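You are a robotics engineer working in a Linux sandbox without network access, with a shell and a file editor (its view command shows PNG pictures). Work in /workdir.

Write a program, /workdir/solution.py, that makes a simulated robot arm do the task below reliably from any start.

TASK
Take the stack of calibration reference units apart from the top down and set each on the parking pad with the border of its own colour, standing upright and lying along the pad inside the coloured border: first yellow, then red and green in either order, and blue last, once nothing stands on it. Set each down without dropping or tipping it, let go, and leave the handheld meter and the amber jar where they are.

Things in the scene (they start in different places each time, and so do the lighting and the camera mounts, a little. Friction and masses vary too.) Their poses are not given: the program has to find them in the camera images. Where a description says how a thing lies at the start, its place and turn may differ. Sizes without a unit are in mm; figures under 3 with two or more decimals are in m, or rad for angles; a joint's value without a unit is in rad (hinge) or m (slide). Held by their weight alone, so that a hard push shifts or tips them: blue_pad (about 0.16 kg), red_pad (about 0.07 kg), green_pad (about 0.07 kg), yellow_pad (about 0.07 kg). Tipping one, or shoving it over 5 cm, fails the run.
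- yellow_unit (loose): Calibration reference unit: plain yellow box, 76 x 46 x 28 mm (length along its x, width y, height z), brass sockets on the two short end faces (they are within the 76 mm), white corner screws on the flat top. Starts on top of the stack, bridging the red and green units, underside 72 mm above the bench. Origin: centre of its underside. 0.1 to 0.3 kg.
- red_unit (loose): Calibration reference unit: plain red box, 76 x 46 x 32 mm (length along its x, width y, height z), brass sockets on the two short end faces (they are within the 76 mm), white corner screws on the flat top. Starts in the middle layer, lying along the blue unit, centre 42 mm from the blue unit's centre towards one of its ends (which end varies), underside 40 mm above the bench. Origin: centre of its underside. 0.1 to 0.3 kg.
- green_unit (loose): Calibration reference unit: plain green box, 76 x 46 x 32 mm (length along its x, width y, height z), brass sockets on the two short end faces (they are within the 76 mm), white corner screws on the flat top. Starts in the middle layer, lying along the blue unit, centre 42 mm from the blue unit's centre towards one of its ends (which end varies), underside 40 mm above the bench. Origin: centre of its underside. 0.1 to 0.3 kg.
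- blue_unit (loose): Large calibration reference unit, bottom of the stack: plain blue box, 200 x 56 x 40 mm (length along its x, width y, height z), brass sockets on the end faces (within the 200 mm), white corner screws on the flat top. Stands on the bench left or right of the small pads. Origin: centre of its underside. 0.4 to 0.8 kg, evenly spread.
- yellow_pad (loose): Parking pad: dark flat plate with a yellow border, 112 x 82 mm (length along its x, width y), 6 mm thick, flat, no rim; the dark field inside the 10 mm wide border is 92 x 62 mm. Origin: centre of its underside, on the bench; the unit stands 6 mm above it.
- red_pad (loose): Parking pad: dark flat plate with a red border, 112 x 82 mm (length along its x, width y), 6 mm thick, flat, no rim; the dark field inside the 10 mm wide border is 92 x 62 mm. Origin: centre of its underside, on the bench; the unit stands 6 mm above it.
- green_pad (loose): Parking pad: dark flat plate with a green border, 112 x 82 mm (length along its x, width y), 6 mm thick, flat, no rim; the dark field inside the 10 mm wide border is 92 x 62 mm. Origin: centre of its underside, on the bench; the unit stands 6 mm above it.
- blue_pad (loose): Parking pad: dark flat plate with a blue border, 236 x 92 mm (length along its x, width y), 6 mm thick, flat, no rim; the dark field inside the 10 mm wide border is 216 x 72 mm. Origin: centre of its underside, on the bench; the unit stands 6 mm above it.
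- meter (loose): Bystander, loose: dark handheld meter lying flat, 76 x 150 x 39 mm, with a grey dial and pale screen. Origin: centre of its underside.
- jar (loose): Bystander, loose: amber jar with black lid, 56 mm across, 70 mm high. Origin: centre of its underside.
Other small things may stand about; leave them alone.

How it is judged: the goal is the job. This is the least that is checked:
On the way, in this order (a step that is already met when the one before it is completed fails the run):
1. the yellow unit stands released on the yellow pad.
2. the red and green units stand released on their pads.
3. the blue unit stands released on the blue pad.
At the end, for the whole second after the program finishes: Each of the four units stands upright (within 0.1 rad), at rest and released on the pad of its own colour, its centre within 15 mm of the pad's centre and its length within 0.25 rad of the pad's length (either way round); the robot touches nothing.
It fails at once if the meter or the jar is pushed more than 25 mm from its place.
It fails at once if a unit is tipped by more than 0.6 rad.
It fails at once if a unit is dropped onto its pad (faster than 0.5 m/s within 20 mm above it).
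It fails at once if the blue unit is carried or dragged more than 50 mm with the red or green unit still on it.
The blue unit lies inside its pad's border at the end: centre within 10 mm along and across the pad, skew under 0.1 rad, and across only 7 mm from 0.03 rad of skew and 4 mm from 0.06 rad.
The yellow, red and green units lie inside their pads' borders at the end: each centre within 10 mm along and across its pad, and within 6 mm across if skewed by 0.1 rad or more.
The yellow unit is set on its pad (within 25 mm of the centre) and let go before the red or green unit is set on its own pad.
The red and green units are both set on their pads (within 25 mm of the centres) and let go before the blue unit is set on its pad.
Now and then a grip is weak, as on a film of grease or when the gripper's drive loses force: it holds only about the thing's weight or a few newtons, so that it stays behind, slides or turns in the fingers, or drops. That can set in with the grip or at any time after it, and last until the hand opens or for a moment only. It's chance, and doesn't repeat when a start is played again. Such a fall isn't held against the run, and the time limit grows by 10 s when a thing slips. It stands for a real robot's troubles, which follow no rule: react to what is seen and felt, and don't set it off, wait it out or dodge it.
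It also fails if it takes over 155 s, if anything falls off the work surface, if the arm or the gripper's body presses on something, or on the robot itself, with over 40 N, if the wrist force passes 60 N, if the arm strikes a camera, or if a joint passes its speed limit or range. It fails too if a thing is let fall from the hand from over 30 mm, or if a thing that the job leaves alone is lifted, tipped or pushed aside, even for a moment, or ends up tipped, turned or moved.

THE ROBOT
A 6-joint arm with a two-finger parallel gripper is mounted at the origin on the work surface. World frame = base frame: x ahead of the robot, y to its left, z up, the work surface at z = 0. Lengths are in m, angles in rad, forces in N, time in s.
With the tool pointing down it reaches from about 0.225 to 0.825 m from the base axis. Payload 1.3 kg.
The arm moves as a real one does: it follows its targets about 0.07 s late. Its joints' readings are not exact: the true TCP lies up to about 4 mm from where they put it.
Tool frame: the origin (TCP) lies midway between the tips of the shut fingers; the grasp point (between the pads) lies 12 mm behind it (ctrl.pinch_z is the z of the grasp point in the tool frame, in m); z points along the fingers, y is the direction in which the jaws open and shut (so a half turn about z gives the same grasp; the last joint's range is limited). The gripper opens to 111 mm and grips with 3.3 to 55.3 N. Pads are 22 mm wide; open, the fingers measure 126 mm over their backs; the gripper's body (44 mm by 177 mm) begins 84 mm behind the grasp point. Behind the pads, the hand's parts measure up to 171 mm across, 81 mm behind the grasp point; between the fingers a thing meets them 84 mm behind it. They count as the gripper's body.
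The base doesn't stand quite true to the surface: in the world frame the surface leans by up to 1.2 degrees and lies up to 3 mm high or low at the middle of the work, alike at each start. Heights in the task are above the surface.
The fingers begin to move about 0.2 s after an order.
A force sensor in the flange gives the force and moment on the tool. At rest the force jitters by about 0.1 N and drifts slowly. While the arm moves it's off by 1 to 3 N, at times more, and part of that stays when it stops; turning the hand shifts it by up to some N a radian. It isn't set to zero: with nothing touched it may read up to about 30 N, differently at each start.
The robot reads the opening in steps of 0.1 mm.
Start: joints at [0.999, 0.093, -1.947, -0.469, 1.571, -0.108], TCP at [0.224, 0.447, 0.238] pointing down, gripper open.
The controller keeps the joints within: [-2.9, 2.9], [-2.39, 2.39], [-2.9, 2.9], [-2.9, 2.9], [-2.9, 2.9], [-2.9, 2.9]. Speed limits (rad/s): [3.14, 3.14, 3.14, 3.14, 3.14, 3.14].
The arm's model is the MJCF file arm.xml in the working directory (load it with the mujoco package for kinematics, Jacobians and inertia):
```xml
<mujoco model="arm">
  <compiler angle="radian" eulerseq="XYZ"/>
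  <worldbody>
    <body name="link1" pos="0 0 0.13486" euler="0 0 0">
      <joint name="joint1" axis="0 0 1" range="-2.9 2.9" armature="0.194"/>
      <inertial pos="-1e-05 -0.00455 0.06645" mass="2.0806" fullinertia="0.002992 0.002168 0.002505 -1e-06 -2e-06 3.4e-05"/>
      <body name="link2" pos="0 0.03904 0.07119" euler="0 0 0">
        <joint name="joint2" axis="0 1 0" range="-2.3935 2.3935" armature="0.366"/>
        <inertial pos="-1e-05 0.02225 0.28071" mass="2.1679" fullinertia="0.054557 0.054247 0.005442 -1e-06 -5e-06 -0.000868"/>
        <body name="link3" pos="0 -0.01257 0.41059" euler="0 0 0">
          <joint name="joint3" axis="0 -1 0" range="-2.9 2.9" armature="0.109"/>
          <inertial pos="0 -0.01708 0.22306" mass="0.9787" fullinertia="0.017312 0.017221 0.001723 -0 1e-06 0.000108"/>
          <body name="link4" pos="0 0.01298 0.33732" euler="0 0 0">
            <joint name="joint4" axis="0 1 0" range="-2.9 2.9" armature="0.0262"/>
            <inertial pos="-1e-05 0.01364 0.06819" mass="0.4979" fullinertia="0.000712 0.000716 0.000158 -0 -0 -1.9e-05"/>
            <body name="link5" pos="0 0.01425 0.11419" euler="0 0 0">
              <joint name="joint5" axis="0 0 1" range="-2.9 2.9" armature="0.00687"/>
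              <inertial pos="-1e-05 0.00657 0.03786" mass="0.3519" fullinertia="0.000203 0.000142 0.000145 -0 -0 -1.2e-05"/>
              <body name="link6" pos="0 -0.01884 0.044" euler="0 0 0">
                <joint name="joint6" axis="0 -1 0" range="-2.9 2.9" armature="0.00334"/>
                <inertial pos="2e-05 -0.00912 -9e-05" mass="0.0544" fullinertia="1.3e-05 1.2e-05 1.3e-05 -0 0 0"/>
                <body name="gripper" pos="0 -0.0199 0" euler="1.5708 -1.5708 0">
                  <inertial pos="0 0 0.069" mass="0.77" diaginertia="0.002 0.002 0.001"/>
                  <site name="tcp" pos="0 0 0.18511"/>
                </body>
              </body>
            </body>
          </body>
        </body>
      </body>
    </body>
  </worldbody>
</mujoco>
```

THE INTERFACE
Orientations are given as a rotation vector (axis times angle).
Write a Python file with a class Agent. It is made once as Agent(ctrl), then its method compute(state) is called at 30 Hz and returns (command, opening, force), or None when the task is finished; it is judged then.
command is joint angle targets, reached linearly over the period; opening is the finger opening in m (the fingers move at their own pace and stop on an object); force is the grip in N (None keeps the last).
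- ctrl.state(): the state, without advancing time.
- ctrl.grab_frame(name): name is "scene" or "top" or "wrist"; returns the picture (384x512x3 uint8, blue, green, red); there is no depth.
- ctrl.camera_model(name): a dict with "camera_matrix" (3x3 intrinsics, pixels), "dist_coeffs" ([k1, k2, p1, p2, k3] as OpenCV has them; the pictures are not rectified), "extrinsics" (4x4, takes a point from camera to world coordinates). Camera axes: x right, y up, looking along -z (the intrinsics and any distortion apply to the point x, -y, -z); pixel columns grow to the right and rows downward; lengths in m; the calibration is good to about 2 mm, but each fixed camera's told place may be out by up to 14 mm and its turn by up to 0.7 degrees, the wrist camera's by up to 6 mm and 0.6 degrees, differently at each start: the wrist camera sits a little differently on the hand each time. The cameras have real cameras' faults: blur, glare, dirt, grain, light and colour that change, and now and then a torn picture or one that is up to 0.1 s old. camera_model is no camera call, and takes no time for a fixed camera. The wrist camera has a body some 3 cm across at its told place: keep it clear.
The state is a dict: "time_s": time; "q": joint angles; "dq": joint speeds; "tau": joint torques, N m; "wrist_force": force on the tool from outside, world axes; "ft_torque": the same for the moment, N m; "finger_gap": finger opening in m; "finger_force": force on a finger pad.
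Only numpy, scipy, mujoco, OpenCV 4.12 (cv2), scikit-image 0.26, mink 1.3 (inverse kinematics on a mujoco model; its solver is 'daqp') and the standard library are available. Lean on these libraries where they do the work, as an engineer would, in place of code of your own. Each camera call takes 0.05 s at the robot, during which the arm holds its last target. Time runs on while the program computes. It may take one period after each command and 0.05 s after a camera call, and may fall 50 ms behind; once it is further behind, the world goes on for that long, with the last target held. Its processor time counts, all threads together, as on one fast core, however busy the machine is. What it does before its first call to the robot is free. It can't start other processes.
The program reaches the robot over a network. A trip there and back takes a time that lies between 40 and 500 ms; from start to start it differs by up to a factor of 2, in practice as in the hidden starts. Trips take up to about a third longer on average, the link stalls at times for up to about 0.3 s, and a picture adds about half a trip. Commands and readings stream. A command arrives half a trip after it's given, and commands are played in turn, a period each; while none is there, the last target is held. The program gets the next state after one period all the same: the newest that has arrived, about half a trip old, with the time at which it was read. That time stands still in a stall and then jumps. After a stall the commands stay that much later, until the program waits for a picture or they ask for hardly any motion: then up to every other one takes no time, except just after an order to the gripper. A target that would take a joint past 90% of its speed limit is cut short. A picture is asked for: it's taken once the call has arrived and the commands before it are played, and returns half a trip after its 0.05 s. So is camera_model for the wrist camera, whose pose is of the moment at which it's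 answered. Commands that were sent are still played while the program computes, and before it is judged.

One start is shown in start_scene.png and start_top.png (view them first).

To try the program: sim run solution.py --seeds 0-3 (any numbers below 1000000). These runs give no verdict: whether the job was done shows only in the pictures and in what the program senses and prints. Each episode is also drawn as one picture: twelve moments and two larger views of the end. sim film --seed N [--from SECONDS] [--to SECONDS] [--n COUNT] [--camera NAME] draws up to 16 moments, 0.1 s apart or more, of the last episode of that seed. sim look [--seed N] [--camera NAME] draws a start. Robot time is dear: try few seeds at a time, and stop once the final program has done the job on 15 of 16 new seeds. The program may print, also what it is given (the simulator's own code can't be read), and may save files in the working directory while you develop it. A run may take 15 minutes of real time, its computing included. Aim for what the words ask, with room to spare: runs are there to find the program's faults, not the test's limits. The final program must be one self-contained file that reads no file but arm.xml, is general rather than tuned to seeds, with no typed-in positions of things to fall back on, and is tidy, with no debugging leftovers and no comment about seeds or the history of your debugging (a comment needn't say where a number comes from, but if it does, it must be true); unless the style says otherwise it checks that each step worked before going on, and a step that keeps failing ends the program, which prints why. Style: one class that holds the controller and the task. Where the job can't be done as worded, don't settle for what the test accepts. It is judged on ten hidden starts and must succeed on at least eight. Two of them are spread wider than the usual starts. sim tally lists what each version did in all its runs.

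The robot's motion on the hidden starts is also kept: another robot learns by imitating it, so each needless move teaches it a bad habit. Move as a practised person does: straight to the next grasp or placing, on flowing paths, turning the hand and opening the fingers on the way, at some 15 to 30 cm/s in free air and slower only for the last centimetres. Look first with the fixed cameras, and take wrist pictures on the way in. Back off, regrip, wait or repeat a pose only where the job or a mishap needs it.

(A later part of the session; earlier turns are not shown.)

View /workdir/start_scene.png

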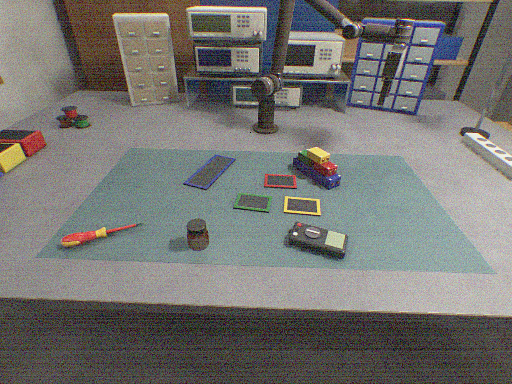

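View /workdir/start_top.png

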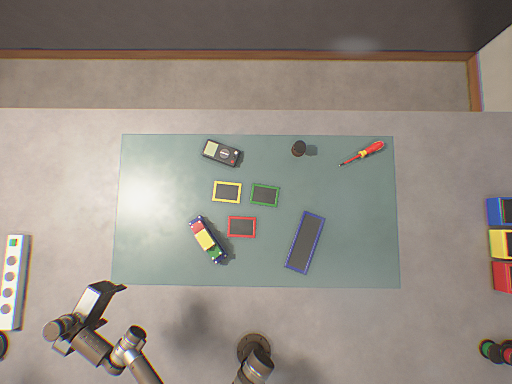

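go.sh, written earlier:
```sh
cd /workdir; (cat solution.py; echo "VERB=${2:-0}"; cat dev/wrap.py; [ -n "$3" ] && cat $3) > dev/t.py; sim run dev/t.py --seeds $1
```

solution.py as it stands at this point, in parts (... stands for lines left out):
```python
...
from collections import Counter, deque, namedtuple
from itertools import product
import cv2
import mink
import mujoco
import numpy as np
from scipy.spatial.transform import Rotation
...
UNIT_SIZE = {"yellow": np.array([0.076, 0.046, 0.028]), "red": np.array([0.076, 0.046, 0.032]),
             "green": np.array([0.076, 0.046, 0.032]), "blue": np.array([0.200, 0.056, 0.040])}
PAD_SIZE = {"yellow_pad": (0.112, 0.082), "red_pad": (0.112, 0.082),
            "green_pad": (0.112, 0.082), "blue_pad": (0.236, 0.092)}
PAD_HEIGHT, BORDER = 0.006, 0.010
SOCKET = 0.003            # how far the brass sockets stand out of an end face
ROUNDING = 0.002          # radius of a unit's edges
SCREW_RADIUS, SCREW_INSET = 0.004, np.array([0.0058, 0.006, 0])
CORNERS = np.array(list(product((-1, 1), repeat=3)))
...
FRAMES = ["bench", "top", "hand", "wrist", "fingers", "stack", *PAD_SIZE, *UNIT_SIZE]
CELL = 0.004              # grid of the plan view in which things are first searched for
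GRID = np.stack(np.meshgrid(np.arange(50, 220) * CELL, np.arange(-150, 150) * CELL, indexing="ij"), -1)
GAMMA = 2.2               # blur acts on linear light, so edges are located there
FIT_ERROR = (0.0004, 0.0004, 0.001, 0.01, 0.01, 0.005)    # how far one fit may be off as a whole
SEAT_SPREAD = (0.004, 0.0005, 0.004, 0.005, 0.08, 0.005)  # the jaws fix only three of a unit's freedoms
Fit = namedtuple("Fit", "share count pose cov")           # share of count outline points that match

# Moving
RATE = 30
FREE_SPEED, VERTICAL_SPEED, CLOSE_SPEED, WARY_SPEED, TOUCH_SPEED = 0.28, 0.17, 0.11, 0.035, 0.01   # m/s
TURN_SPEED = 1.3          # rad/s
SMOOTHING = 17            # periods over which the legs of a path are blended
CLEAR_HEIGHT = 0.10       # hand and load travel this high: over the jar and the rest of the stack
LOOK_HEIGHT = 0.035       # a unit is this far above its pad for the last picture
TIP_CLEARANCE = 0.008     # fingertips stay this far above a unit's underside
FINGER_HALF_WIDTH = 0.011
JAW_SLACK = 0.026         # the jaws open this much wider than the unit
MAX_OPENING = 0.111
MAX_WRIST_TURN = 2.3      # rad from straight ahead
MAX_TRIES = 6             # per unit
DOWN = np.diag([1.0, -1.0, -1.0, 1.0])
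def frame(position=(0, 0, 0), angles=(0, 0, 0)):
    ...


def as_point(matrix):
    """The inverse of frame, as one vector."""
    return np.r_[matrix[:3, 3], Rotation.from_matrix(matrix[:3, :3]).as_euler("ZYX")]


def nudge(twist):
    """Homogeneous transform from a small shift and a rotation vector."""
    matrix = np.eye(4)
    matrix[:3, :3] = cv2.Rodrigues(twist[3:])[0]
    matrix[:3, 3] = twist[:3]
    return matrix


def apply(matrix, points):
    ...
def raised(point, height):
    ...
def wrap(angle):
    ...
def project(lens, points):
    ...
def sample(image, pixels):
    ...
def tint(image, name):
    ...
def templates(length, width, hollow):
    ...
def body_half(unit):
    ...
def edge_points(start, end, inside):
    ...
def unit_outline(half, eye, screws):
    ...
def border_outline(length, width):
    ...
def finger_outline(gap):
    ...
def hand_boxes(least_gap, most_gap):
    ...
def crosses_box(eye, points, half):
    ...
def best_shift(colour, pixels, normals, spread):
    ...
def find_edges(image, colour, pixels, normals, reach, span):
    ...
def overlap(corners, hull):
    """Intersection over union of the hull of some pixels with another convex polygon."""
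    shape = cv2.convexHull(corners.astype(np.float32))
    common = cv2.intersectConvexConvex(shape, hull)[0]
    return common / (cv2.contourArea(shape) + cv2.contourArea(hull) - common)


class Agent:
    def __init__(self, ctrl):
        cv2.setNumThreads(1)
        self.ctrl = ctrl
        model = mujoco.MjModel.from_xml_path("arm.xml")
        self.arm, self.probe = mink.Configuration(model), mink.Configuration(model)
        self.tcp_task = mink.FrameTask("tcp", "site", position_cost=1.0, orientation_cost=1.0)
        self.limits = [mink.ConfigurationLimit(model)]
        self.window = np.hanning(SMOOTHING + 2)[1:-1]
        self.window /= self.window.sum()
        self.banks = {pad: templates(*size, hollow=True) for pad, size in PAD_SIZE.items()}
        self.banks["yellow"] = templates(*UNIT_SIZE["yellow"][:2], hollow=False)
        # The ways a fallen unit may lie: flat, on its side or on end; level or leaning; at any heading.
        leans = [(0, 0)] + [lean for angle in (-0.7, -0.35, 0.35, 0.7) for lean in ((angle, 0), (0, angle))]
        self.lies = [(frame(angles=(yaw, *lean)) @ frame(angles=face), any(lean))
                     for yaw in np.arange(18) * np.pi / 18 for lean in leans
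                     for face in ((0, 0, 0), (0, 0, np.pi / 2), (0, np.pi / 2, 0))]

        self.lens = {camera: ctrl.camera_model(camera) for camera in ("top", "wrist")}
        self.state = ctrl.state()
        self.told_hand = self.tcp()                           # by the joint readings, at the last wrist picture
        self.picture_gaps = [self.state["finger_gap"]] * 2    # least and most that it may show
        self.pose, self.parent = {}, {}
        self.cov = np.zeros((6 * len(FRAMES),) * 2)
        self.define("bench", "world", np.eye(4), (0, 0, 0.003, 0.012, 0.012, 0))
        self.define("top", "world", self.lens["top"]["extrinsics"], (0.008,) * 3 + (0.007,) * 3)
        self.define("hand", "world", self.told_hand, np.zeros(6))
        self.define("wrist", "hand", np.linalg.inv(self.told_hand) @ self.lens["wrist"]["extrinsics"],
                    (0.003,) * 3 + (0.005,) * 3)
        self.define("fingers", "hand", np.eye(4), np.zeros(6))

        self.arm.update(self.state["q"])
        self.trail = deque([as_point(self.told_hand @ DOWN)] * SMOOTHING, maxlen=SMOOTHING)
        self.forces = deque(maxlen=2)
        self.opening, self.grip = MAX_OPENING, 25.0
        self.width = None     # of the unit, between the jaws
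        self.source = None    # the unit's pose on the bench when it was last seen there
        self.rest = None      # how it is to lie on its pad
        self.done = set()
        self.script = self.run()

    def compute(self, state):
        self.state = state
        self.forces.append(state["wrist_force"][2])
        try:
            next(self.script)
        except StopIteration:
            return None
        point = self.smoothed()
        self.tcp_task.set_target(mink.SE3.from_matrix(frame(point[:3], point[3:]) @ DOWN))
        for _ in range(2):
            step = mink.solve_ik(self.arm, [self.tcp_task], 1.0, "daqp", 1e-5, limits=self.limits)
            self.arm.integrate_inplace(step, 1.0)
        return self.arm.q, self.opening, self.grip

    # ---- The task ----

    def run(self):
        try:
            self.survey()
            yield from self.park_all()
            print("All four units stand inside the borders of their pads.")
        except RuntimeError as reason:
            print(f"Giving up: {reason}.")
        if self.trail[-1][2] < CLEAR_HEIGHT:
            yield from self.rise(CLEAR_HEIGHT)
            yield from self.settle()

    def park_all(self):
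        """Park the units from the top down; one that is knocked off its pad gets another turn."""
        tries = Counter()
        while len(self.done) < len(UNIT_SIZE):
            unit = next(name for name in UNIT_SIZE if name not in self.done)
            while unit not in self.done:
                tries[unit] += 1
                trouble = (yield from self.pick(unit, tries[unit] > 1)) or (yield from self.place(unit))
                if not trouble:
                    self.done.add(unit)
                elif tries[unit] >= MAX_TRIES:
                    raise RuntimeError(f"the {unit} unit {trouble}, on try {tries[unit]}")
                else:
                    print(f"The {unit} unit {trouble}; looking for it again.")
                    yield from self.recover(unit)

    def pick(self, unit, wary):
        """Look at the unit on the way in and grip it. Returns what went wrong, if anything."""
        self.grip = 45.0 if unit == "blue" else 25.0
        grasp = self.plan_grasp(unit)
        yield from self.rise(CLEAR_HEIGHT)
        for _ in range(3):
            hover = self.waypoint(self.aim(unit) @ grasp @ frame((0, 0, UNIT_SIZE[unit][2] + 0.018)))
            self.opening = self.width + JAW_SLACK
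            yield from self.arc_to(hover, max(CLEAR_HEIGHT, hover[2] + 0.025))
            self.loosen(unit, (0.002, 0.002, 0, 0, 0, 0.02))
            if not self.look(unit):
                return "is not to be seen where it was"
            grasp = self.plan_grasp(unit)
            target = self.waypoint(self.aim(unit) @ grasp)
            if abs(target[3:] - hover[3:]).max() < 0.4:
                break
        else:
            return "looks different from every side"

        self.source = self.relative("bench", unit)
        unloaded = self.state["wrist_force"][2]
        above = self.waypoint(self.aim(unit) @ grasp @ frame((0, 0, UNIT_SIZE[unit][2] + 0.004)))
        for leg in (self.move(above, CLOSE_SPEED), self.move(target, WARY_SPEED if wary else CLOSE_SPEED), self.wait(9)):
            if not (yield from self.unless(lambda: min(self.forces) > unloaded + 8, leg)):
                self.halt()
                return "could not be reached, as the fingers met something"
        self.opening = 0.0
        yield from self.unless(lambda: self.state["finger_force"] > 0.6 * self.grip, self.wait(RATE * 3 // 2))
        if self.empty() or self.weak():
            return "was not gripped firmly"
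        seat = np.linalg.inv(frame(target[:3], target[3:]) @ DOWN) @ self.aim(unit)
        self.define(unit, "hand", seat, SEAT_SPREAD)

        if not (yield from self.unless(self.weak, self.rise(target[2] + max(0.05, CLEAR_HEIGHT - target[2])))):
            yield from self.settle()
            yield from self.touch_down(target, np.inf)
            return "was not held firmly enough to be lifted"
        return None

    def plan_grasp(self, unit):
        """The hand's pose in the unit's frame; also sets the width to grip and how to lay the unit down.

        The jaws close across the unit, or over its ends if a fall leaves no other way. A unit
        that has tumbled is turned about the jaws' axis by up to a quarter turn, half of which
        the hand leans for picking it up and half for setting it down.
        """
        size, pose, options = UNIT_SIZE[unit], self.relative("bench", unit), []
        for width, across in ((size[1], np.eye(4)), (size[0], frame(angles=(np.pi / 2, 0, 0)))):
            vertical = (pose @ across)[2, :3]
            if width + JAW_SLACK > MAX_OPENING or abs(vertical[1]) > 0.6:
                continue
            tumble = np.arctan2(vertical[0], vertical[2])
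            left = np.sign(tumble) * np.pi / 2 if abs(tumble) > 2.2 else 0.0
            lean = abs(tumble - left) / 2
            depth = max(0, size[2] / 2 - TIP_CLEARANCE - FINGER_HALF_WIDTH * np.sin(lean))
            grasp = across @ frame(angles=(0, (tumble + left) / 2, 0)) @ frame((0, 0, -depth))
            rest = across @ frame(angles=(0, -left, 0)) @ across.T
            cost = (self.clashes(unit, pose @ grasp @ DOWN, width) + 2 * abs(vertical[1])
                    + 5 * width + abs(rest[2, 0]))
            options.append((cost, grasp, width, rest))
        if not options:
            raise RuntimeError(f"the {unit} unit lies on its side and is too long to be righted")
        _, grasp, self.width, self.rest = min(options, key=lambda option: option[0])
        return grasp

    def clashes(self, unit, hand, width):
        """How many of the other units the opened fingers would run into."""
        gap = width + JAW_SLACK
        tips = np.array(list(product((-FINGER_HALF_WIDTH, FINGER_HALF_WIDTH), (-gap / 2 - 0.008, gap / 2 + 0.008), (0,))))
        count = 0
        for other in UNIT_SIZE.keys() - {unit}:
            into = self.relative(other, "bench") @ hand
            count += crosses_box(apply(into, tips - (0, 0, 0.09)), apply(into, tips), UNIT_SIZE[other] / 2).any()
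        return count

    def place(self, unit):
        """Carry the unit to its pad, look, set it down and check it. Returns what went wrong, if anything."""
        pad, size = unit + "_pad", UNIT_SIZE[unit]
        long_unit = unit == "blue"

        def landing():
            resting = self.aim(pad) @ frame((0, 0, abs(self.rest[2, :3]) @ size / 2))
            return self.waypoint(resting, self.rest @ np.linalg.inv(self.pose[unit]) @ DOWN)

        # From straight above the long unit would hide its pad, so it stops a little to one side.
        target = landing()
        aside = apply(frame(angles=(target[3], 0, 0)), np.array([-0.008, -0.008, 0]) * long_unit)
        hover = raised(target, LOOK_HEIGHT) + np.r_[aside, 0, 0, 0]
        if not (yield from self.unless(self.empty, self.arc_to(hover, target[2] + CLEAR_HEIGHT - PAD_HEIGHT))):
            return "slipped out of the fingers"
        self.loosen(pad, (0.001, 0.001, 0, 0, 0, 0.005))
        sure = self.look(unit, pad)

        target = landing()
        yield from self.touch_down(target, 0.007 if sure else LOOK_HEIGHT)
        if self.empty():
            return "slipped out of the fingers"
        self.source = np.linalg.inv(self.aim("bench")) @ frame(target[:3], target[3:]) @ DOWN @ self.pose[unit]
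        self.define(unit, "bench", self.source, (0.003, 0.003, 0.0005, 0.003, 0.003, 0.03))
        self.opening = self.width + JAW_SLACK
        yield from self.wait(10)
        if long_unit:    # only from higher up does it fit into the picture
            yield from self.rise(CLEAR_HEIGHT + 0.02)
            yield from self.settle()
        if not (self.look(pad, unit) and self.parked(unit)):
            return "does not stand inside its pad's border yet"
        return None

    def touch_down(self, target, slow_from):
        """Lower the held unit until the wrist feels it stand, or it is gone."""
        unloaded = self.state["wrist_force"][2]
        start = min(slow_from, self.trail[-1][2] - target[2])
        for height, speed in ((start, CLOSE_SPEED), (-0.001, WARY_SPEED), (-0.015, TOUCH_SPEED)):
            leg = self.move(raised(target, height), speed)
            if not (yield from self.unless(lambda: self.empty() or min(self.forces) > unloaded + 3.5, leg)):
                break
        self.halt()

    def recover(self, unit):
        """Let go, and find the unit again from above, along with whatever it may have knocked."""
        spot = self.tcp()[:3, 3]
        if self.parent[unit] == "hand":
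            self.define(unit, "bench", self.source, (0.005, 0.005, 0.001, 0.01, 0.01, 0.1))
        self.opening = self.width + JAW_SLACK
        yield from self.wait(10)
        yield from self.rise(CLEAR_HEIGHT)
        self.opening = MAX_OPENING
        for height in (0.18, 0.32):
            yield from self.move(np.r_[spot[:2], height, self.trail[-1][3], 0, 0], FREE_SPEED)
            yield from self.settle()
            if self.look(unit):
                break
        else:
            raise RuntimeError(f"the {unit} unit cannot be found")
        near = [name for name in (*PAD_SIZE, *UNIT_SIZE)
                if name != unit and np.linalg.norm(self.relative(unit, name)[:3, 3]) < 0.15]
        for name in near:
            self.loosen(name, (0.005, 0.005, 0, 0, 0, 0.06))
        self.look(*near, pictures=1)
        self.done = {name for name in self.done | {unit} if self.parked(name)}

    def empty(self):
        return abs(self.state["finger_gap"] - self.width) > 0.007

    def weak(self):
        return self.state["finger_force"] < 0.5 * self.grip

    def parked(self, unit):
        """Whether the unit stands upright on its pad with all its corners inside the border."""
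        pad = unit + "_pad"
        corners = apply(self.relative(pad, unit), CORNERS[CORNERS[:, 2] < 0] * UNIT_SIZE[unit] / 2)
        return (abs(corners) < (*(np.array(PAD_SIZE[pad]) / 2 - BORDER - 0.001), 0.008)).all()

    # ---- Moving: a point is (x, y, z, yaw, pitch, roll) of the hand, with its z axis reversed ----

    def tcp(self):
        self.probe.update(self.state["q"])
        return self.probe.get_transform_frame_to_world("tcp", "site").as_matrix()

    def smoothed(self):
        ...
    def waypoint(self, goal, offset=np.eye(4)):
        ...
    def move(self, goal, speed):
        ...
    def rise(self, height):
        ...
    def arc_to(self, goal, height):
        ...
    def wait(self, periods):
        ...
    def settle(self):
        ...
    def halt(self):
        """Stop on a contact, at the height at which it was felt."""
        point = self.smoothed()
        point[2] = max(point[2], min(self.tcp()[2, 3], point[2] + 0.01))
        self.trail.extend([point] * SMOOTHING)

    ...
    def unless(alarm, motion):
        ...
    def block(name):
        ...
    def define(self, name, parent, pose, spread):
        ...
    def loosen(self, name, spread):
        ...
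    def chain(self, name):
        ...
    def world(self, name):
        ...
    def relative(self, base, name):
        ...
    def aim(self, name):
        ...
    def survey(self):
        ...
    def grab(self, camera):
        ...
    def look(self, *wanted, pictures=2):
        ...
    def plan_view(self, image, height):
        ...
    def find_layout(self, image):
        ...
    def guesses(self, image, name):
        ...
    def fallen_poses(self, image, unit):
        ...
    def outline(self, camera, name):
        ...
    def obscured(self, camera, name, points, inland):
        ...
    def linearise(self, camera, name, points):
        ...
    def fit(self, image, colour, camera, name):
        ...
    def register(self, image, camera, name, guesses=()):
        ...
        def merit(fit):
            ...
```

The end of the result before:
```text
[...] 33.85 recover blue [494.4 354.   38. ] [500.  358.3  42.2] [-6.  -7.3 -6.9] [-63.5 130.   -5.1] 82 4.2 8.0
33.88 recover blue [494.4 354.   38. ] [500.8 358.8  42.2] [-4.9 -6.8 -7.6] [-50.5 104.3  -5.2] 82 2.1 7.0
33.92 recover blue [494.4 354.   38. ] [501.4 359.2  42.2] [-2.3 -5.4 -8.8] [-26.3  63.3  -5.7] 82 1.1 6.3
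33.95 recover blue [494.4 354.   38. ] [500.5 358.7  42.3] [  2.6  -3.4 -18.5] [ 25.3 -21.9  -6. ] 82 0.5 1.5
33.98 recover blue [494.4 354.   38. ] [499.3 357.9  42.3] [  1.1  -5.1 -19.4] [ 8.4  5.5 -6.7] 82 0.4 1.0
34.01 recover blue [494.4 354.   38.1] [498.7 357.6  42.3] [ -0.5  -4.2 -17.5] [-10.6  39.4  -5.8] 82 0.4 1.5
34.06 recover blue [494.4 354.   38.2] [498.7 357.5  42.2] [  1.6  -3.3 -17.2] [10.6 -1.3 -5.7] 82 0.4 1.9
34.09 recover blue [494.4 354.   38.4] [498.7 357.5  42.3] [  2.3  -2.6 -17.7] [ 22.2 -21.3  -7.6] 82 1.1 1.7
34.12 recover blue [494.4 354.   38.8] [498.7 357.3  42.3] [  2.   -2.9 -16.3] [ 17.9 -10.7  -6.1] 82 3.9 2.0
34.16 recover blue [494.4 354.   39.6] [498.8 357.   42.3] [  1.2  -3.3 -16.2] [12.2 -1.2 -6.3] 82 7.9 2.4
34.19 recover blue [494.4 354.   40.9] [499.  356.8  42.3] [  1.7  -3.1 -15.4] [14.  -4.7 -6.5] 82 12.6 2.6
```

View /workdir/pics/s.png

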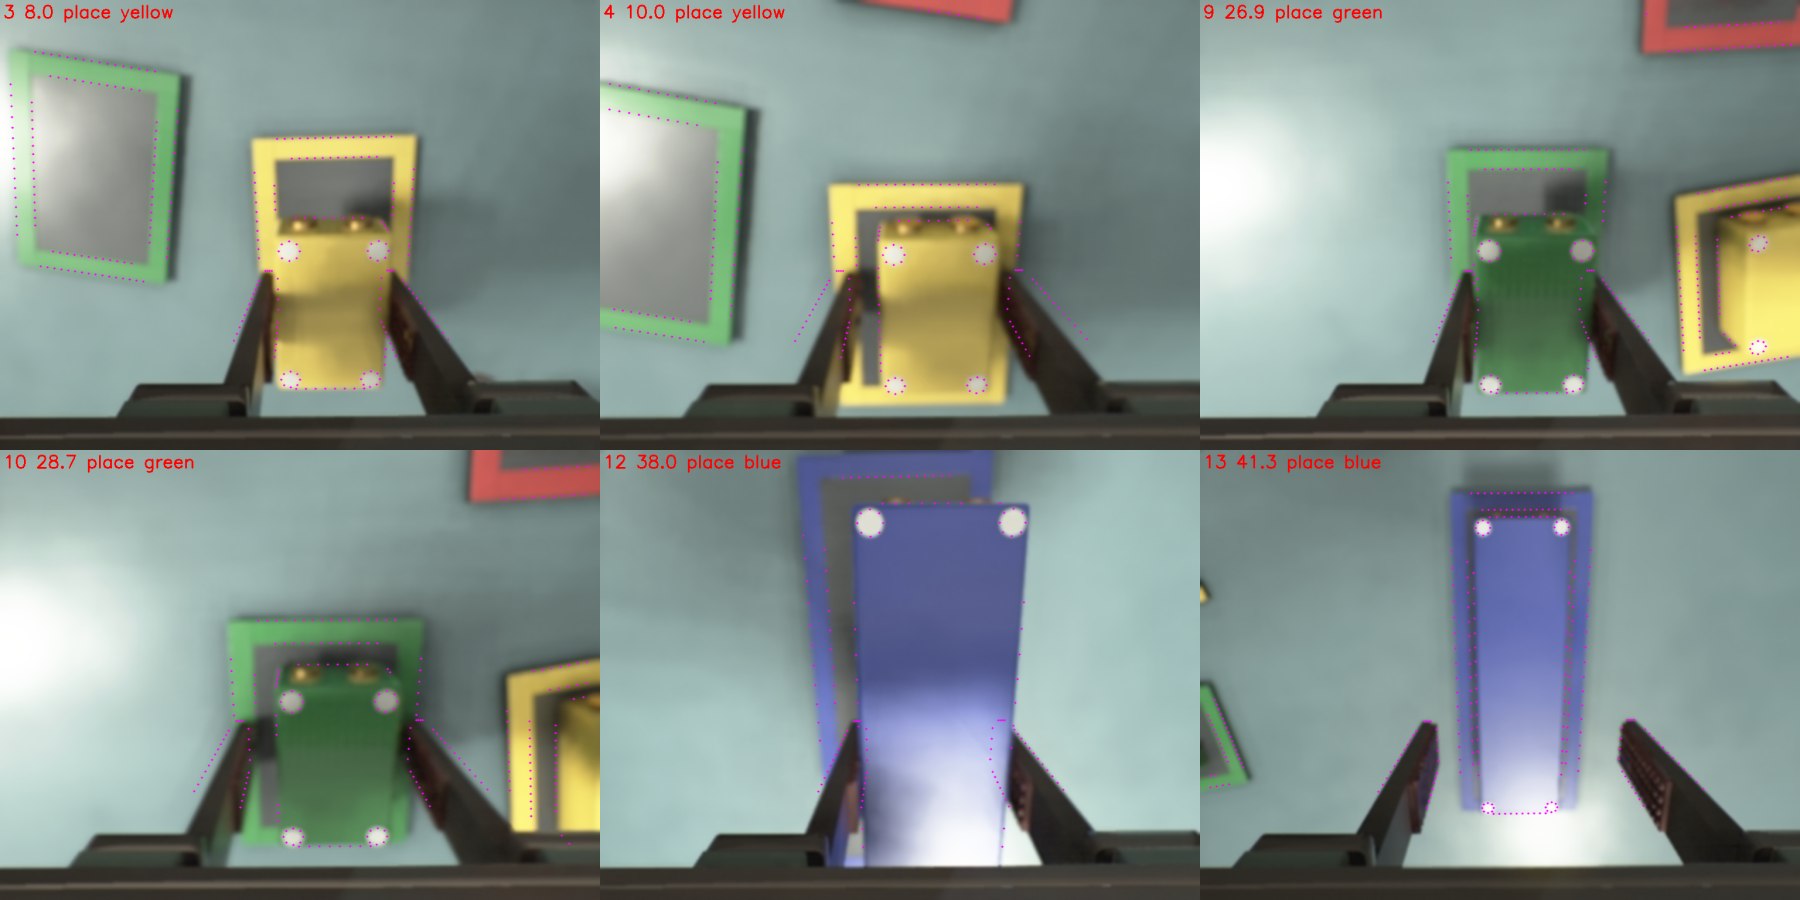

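```bash
cd /workdir; python3 - <<'E'
s=open('solution.py').read()
def rep(a,b):
    global s
    assert s.count(a)==1,a
    s=s.replace(a,b)
a=s.index("        self.source = self.relative(\"bench\", unit)"); b=s.index("    def plan_grasp")
s=s[:a]+'''        if tried and unit not in self.fallen and np.linalg.norm(self.relative("bench", unit)[:3, 3] - expected) > 0.02:
            return "has fallen from where it stood"

        self.source = self.relative("bench", unit)
        unloaded = self.state["wrist_force"][2]
        above = self.waypoint(self.aim(unit) @ grasp @ frame((0, 0, UNIT_SIZE[unit][2] + 0.004)))
        speed = WARY_SPEED if unit in self.fallen else CLOSE_SPEED
        for leg in (self.move(above, CLOSE_SPEED), self.move(target, speed), self.wait(9)):
            if not (yield from self.unless(lambda: min(self.forces) > unloaded + 8, leg)):
                self.halt()
                return "could not be reached, as the fingers met something"
        if not (yield from self.grip_and_lift(target)):
            return "could not be gripped firmly"
        self.define(unit, "hand", np.linalg.inv(hand_pose(target)) @ self.aim(unit), SEAT_SPREAD)
        return None

    def grip_and_lift(self, target):
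        """Close the jaws and lift. If the grip is felt to give as the lift begins, grip again on the spot."""
        def giving():
            return self.weak() and self.smoothed()[2] < target[2] + 0.015

        for _ in range(3):
            self.opening = 0.0
            firm = not (yield from self.unless(lambda: not self.weak(), self.wait(RATE * 3 // 2)))
            if self.empty():
                return False
            if firm and (yield from self.unless(giving, self.rise(max(target[2] + 0.05, CLEAR_HEIGHT)))):
                return True
            print("The grip is weak; gripping again.")
            self.halt()
            yield from self.move(target, VERTICAL_SPEED)
            yield from self.wait(5)
            self.opening = self.width + JAW_SLACK / 2
            yield from self.unless(lambda: self.state["finger_gap"] > self.width + 0.003, self.wait(RATE))
        return False

'''+s[b:]
rep("def pick(self, unit, wary):","def pick(self, unit, tried):")
rep("""        grasp = self.plan_grasp(unit)
        yield from self.rise(CLEAR_HEIGHT)""","""        grasp, expected = self.plan_grasp(unit), self.relative("bench", unit)[:3, 3]
        yield from self.rise(CLEAR_HEIGHT)""")
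rep('''every side"

        if tried''','''every side"
        if tried''')
rep("""@ frame(target[:3], target[3:]) @ DOWN @ self.pose[unit]""","@ hand_pose(target) @ self.pose[unit]")
rep("""        point = self.smoothed()
        self.tcp_task.set_target(mink.SE3.from_matrix(frame(point[:3], point[3:]) @ DOWN))""","""        self.tcp_task.set_target(mink.SE3.from_matrix(hand_pose(self.smoothed())))""")
rep("def nudge(",'''def hand_pose(point):
    """The tool frame for a point of a path: x, y, z, and the yaw, pitch and roll from pointing down."""
    return frame(point[:3], point[3:]) @ DOWN


def nudge(''')
rep("    # ---- Moving: a point is (x, y, z, yaw, pitch, roll) of the hand, with its z axis reversed ----","    # ---- Moving ----")
rep("sure = self.look(unit, pad)\n","self.look(unit, pad)\n")
rep("self.touch_down(target, 0.007 if sure else LOOK_HEIGHT)","self.touch_down(target)")
a=s.index("    def touch_down"); b=s.index("    def recover")
s=s[:a]+'''    def touch_down(self, target):
        """Lower the held unit until the wrist feels it stand, or it is gone."""
        unloaded = self.state["wrist_force"][2]
        for leg in (self.move(raised(target, 0.018), CLOSE_SPEED), self.move(raised(target, -0.0015), WARY_SPEED),
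                    self.settle(), self.move(raised(target, -0.015), TOUCH_SPEED)):
            if not (yield from self.unless(lambda: self.empty() or min(self.forces) > unloaded + 3, leg)):
                break
        self.halt()

'''+s[b:]
rep("""        if self.parent[unit] == "hand":
            self.define(unit, "bench", self.source, (0.005, 0.005, 0.001, 0.01, 0.01, 0.1))
        self.opening = self.width + JAW_SLACK
        yield from self.wait(10)
        yield from self.rise(CLEAR_HEIGHT)
""","""        self.opening = self.width + JAW_SLACK
        if self.parent[unit] == "hand":
            self.define(unit, "bench", self.source, (0.005, 0.005, 0.001, 0.01, 0.01, 0.1))
            if np.linalg.norm(spot[:2] - self.aim(unit)[:2, 3]) < 0.025 and unit not in self.fallen:
                return    # it seems to have stayed behind, which the picture on the way in will show
        elif not self.empty():
            yield from self.wait(10)
        self.fallen.add(unit)
        yield from self.rise(CLEAR_HEIGHT)
""")
rep("        self.done = set()\n","        self.done, self.fallen = set(), set()\n")
rep("< 0.5 * self.grip","< 0.8 * self.grip")
rep("0.11, 0.035, 0.01","0.11, 0.04, 0.01")
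open('solution.py','w').write(s)
E
bash dev/go.sh 4-9
```

```text
seed 4: ran (43.33 s, 0.28 s of it while the program computed)
  peaks (forces smoothed over 0.04 s; joint_speed as a share of its limit): {'wrist_N': 9.49, 'joint_speed': 0.58}
  printed:
    id 4538282
    10.3 place yellow None off [ 1.8 -2.2] skew 0.002 z -1.1 seat [-1.6  0.3  6.1 -0.4  0.4  0.3]
    19.8 place red None off [ 1.3 -1.5] skew 0.001 z 1.0 seat [  0.9   0.2   8.9   0.1 -13.5  -0.2]
    29.4 place green None off [ 0.7 -1.2] skew -0.003 z -0.4 seat [ 1.2  0.  10.  -0.4 -6.  -0.8]
    41.9 place blue None off [-0.2  1.9] skew -0.001 z 0.3 seat [-0.5  0.1 12.   0.  -3.4  0.9]
    All four units stand inside the borders of their pads.
    mount [ 1.1 -1.6  1.5 -0.4 -0.8 -7. ] bench [ 0.  -0.   1.5  2.9  8.6  0. ]
seed 5: ran (53.19 s, 1.0 s of it while the program computed)
  peaks (forces smoothed over 0.04 s; joint_speed as a share of its limit): {'wrist_N': 14.8, 'joint_speed': 0.53}
  printed:
    id 4650961
    11.3 place yellow None off [-1.9  0.2] skew 0.006 z 4.7 seat [  0.8   0.1   8.   -0.2 -21.1  -0.3]
    20.4 place red None off [-1.  -1.3] skew 0.013 z 2.4 seat [ -0.2   0.    9.1  -0.3 -14.8  -1.4]
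       #9 27.7 True green:0.75/36*0.52 green_pad:0.98/56 red_pad:0.96/25 hand [-0.4  1.1  0.5 -0.1  0.1  0.7]
    29.5 place green does not stand inside its pad's border yet off [-9.5  0.1] skew -0.000 z 13.1 seat [ -3.6  -0.   16.   -0.  276.7  -1.4]
    The green unit does not stand inside its pad's border yet; looking for it again.
       t=29.5 tcp [686.8 -18.    9.5]
       found green [688.5 -17.5  22. ] up [-0. -0. 10.] {'yellow', 'red'}
       #14 36.8 True green:0.57/58*0.57 green_pad:1.00/51 red_pad:0.96/25 hand [-0.   0.7  0.  -0.3  0.   0.4]
       #15 39.2 True green_pad:1.00/47 green:0.55/60*0.55 hand [-0.1  0.2 -0.1  0.3 -0.7 -0.4]
    39.2 place green None off [-0.2 -1.5] skew -0.001 z 0.7 seat [  0.7   0.1   8.3   0.1 -22.1  -0.8]
    51.7 place blue None off [-3.3 -1.6] skew -0.005 z -1.0 seat [  0.3   0.   12.1  -0.  -10.1  -0. ]
    All four units stand inside the borders of their pads.
    mount [-0.1 -3.7 -1.2 -2.3  0.7  1. ] bench [ 0.  -0.   2.1  5.1  8.9 -0. ]
seed 6: ran (44.24 s, 0.28 s of it while the program computed)
  peaks (forces smoothed over 0.04 s; joint_speed as a share of its limit): {'wrist_N': 12.89, 'joint_speed': 0.31}
  printed:
    id 4888381
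    9.8 place yellow None off [ 1.  -0.8] skew 0.016 z 2.5 seat [-3.3  0.1  7.7 -0.3 -4.5 -0.8]
    19.7 place red None off [-0.5 -1.5] skew -0.002 z 0.5 seat [ 0.4  0.1  9.3  0.5 -7.1  0.5]
    29.8 place green None off [ 0.7 -1.3] skew 0.002 z 0.1 seat [-0.1  0.1  9.3  0.3 -4.7  0.3]
    42.8 place blue None off [-2.1  1.4] skew -0.002 z -2.0 seat [ 0.4  0.  11.7  0.  -7.8  0.6]
    All four units stand inside the borders of their pads.
    mount [-0.7  1.5 -4.8  2.6 -0.8 -4.9] bench [ 0.   0.   3.1 -0.3  8.  -0. ]
seed 7: ran (37.79 s, 0.29 s of it while the program computed)
  peaks (forces smoothed over 0.04 s; joint_speed as a share of its limit): {'wrist_N': 9.38, 'joint_speed': 0.37}
  printed:
    id 4457211
    9.9 place yellow None off [-1.  -1.3] skew -0.007 z 2.0 seat [  1.3   0.1   7.2  -0.3 -23.6   0. ]
    17.6 place red None off [-0.5 -2. ] skew 0.009 z 1.0 seat [  0.6   0.1   8.7  -0.2 -14.1   0.7]
    25.3 place green None off [ 0.7 -1.2] skew 0.006 z -0.0 seat [  2.5   0.1   9.1   0.4 -20.9  -0.1]
    36.4 place blue None off [ 3.4 -0.9] skew -0.002 z -1.1 seat [ 1.   0.1 11.3 -0.1 -8.7  0.3]
    All four units stand inside the borders of their pads.
    mount [ 2.6  0.4 -2.9  3.4 -0.8 -5.9] bench [ 0.  -0.   3.1  3.7  9.6 -0. ]
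seed 8: ran (41.26 s, 0.47 s of it while the program computed)
  peaks (forces smoothed over 0.04 s; joint_speed as a share of its limit): {'wrist_N': 9.34, 'joint_speed': 0.48}
  printed:
    id 4870967
    9.7 place yellow None off [ 0.5 -1.6] skew -0.001 z 0.8 seat [  1.2   0.2   8.5  -0.4 -12.5  -1.5]
    18.9 place red None off [ 1.2 -1.9] skew -0.001 z 1.1 seat [ 0.9  0.1  9.9 -0.4 -5.4 -1.4]
    28.0 place green None off [ 1.7 -1.2] skew -0.001 z 0.2 seat [ 0.2  0.1  9.3 -0.5 -2.6 -0.8]
    39.8 place blue None off [-2.8 -0.4] skew -0.000 z -0.8 seat [ 0.5  0.1 11.6  0.1 -9.5 -1.2]
    All four units stand inside the borders of their pads.
    mount [ 3.   2.4 -2.5 -1.5  0.3  1.8] bench [ 0.  -0.   2.7  0.1  8.3 -0. ]
seed 9: ran (44.16 s, 0.42 s of it while the program computed)
  peaks (forces smoothed over 0.04 s; joint_speed as a share of its limit): {'wrist_N': 14.75, 'joint_speed': 0.49}
  printed:
    id 4708390
    11.5 place yellow None off [ 0.8 -0.5] skew -0.006 z 2.8 seat [  2.4   0.1   7.    0.4 -15.    0.7]
    20.6 place red None off [-0.8 -1.2] skew -0.005 z 0.7 seat [  2.1   0.1   9.2   0.5 -14.1   1.2]
    29.9 place green None off [ 1.1 -1.7] skew 0.001 z -0.5 seat [ 1.3  0.1 10.4  0.4 -9.6  1.6]
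    42.8 place blue None off [ 3.6 -0.1] skew -0.001 z -1.7 seat [ -1.1   0.1  12.1  -0.  -12.5  -1. ]
    All four units stand inside the borders of their pads.
    mount [-1.4  0.9 -2.9 -1.5 -1.3 -3.5] bench [ 0.  -0.   2.8  4.6  8.9  0. ]
seed 4 drawn, picture: /workdir/pics/film_20_4.png
seed 5 drawn, picture: /workdir/pics/film_20_5.png
seed 6 drawn, picture: /workdir/pics/film_20_6.png
seed 7 drawn, picture: /workdir/pics/film_20_7.png
seed 8 drawn, picture: /workdir/pics/film_20_8.png
seed 9 drawn, picture: /workdir/pics/film_20_9.png
6 run
```

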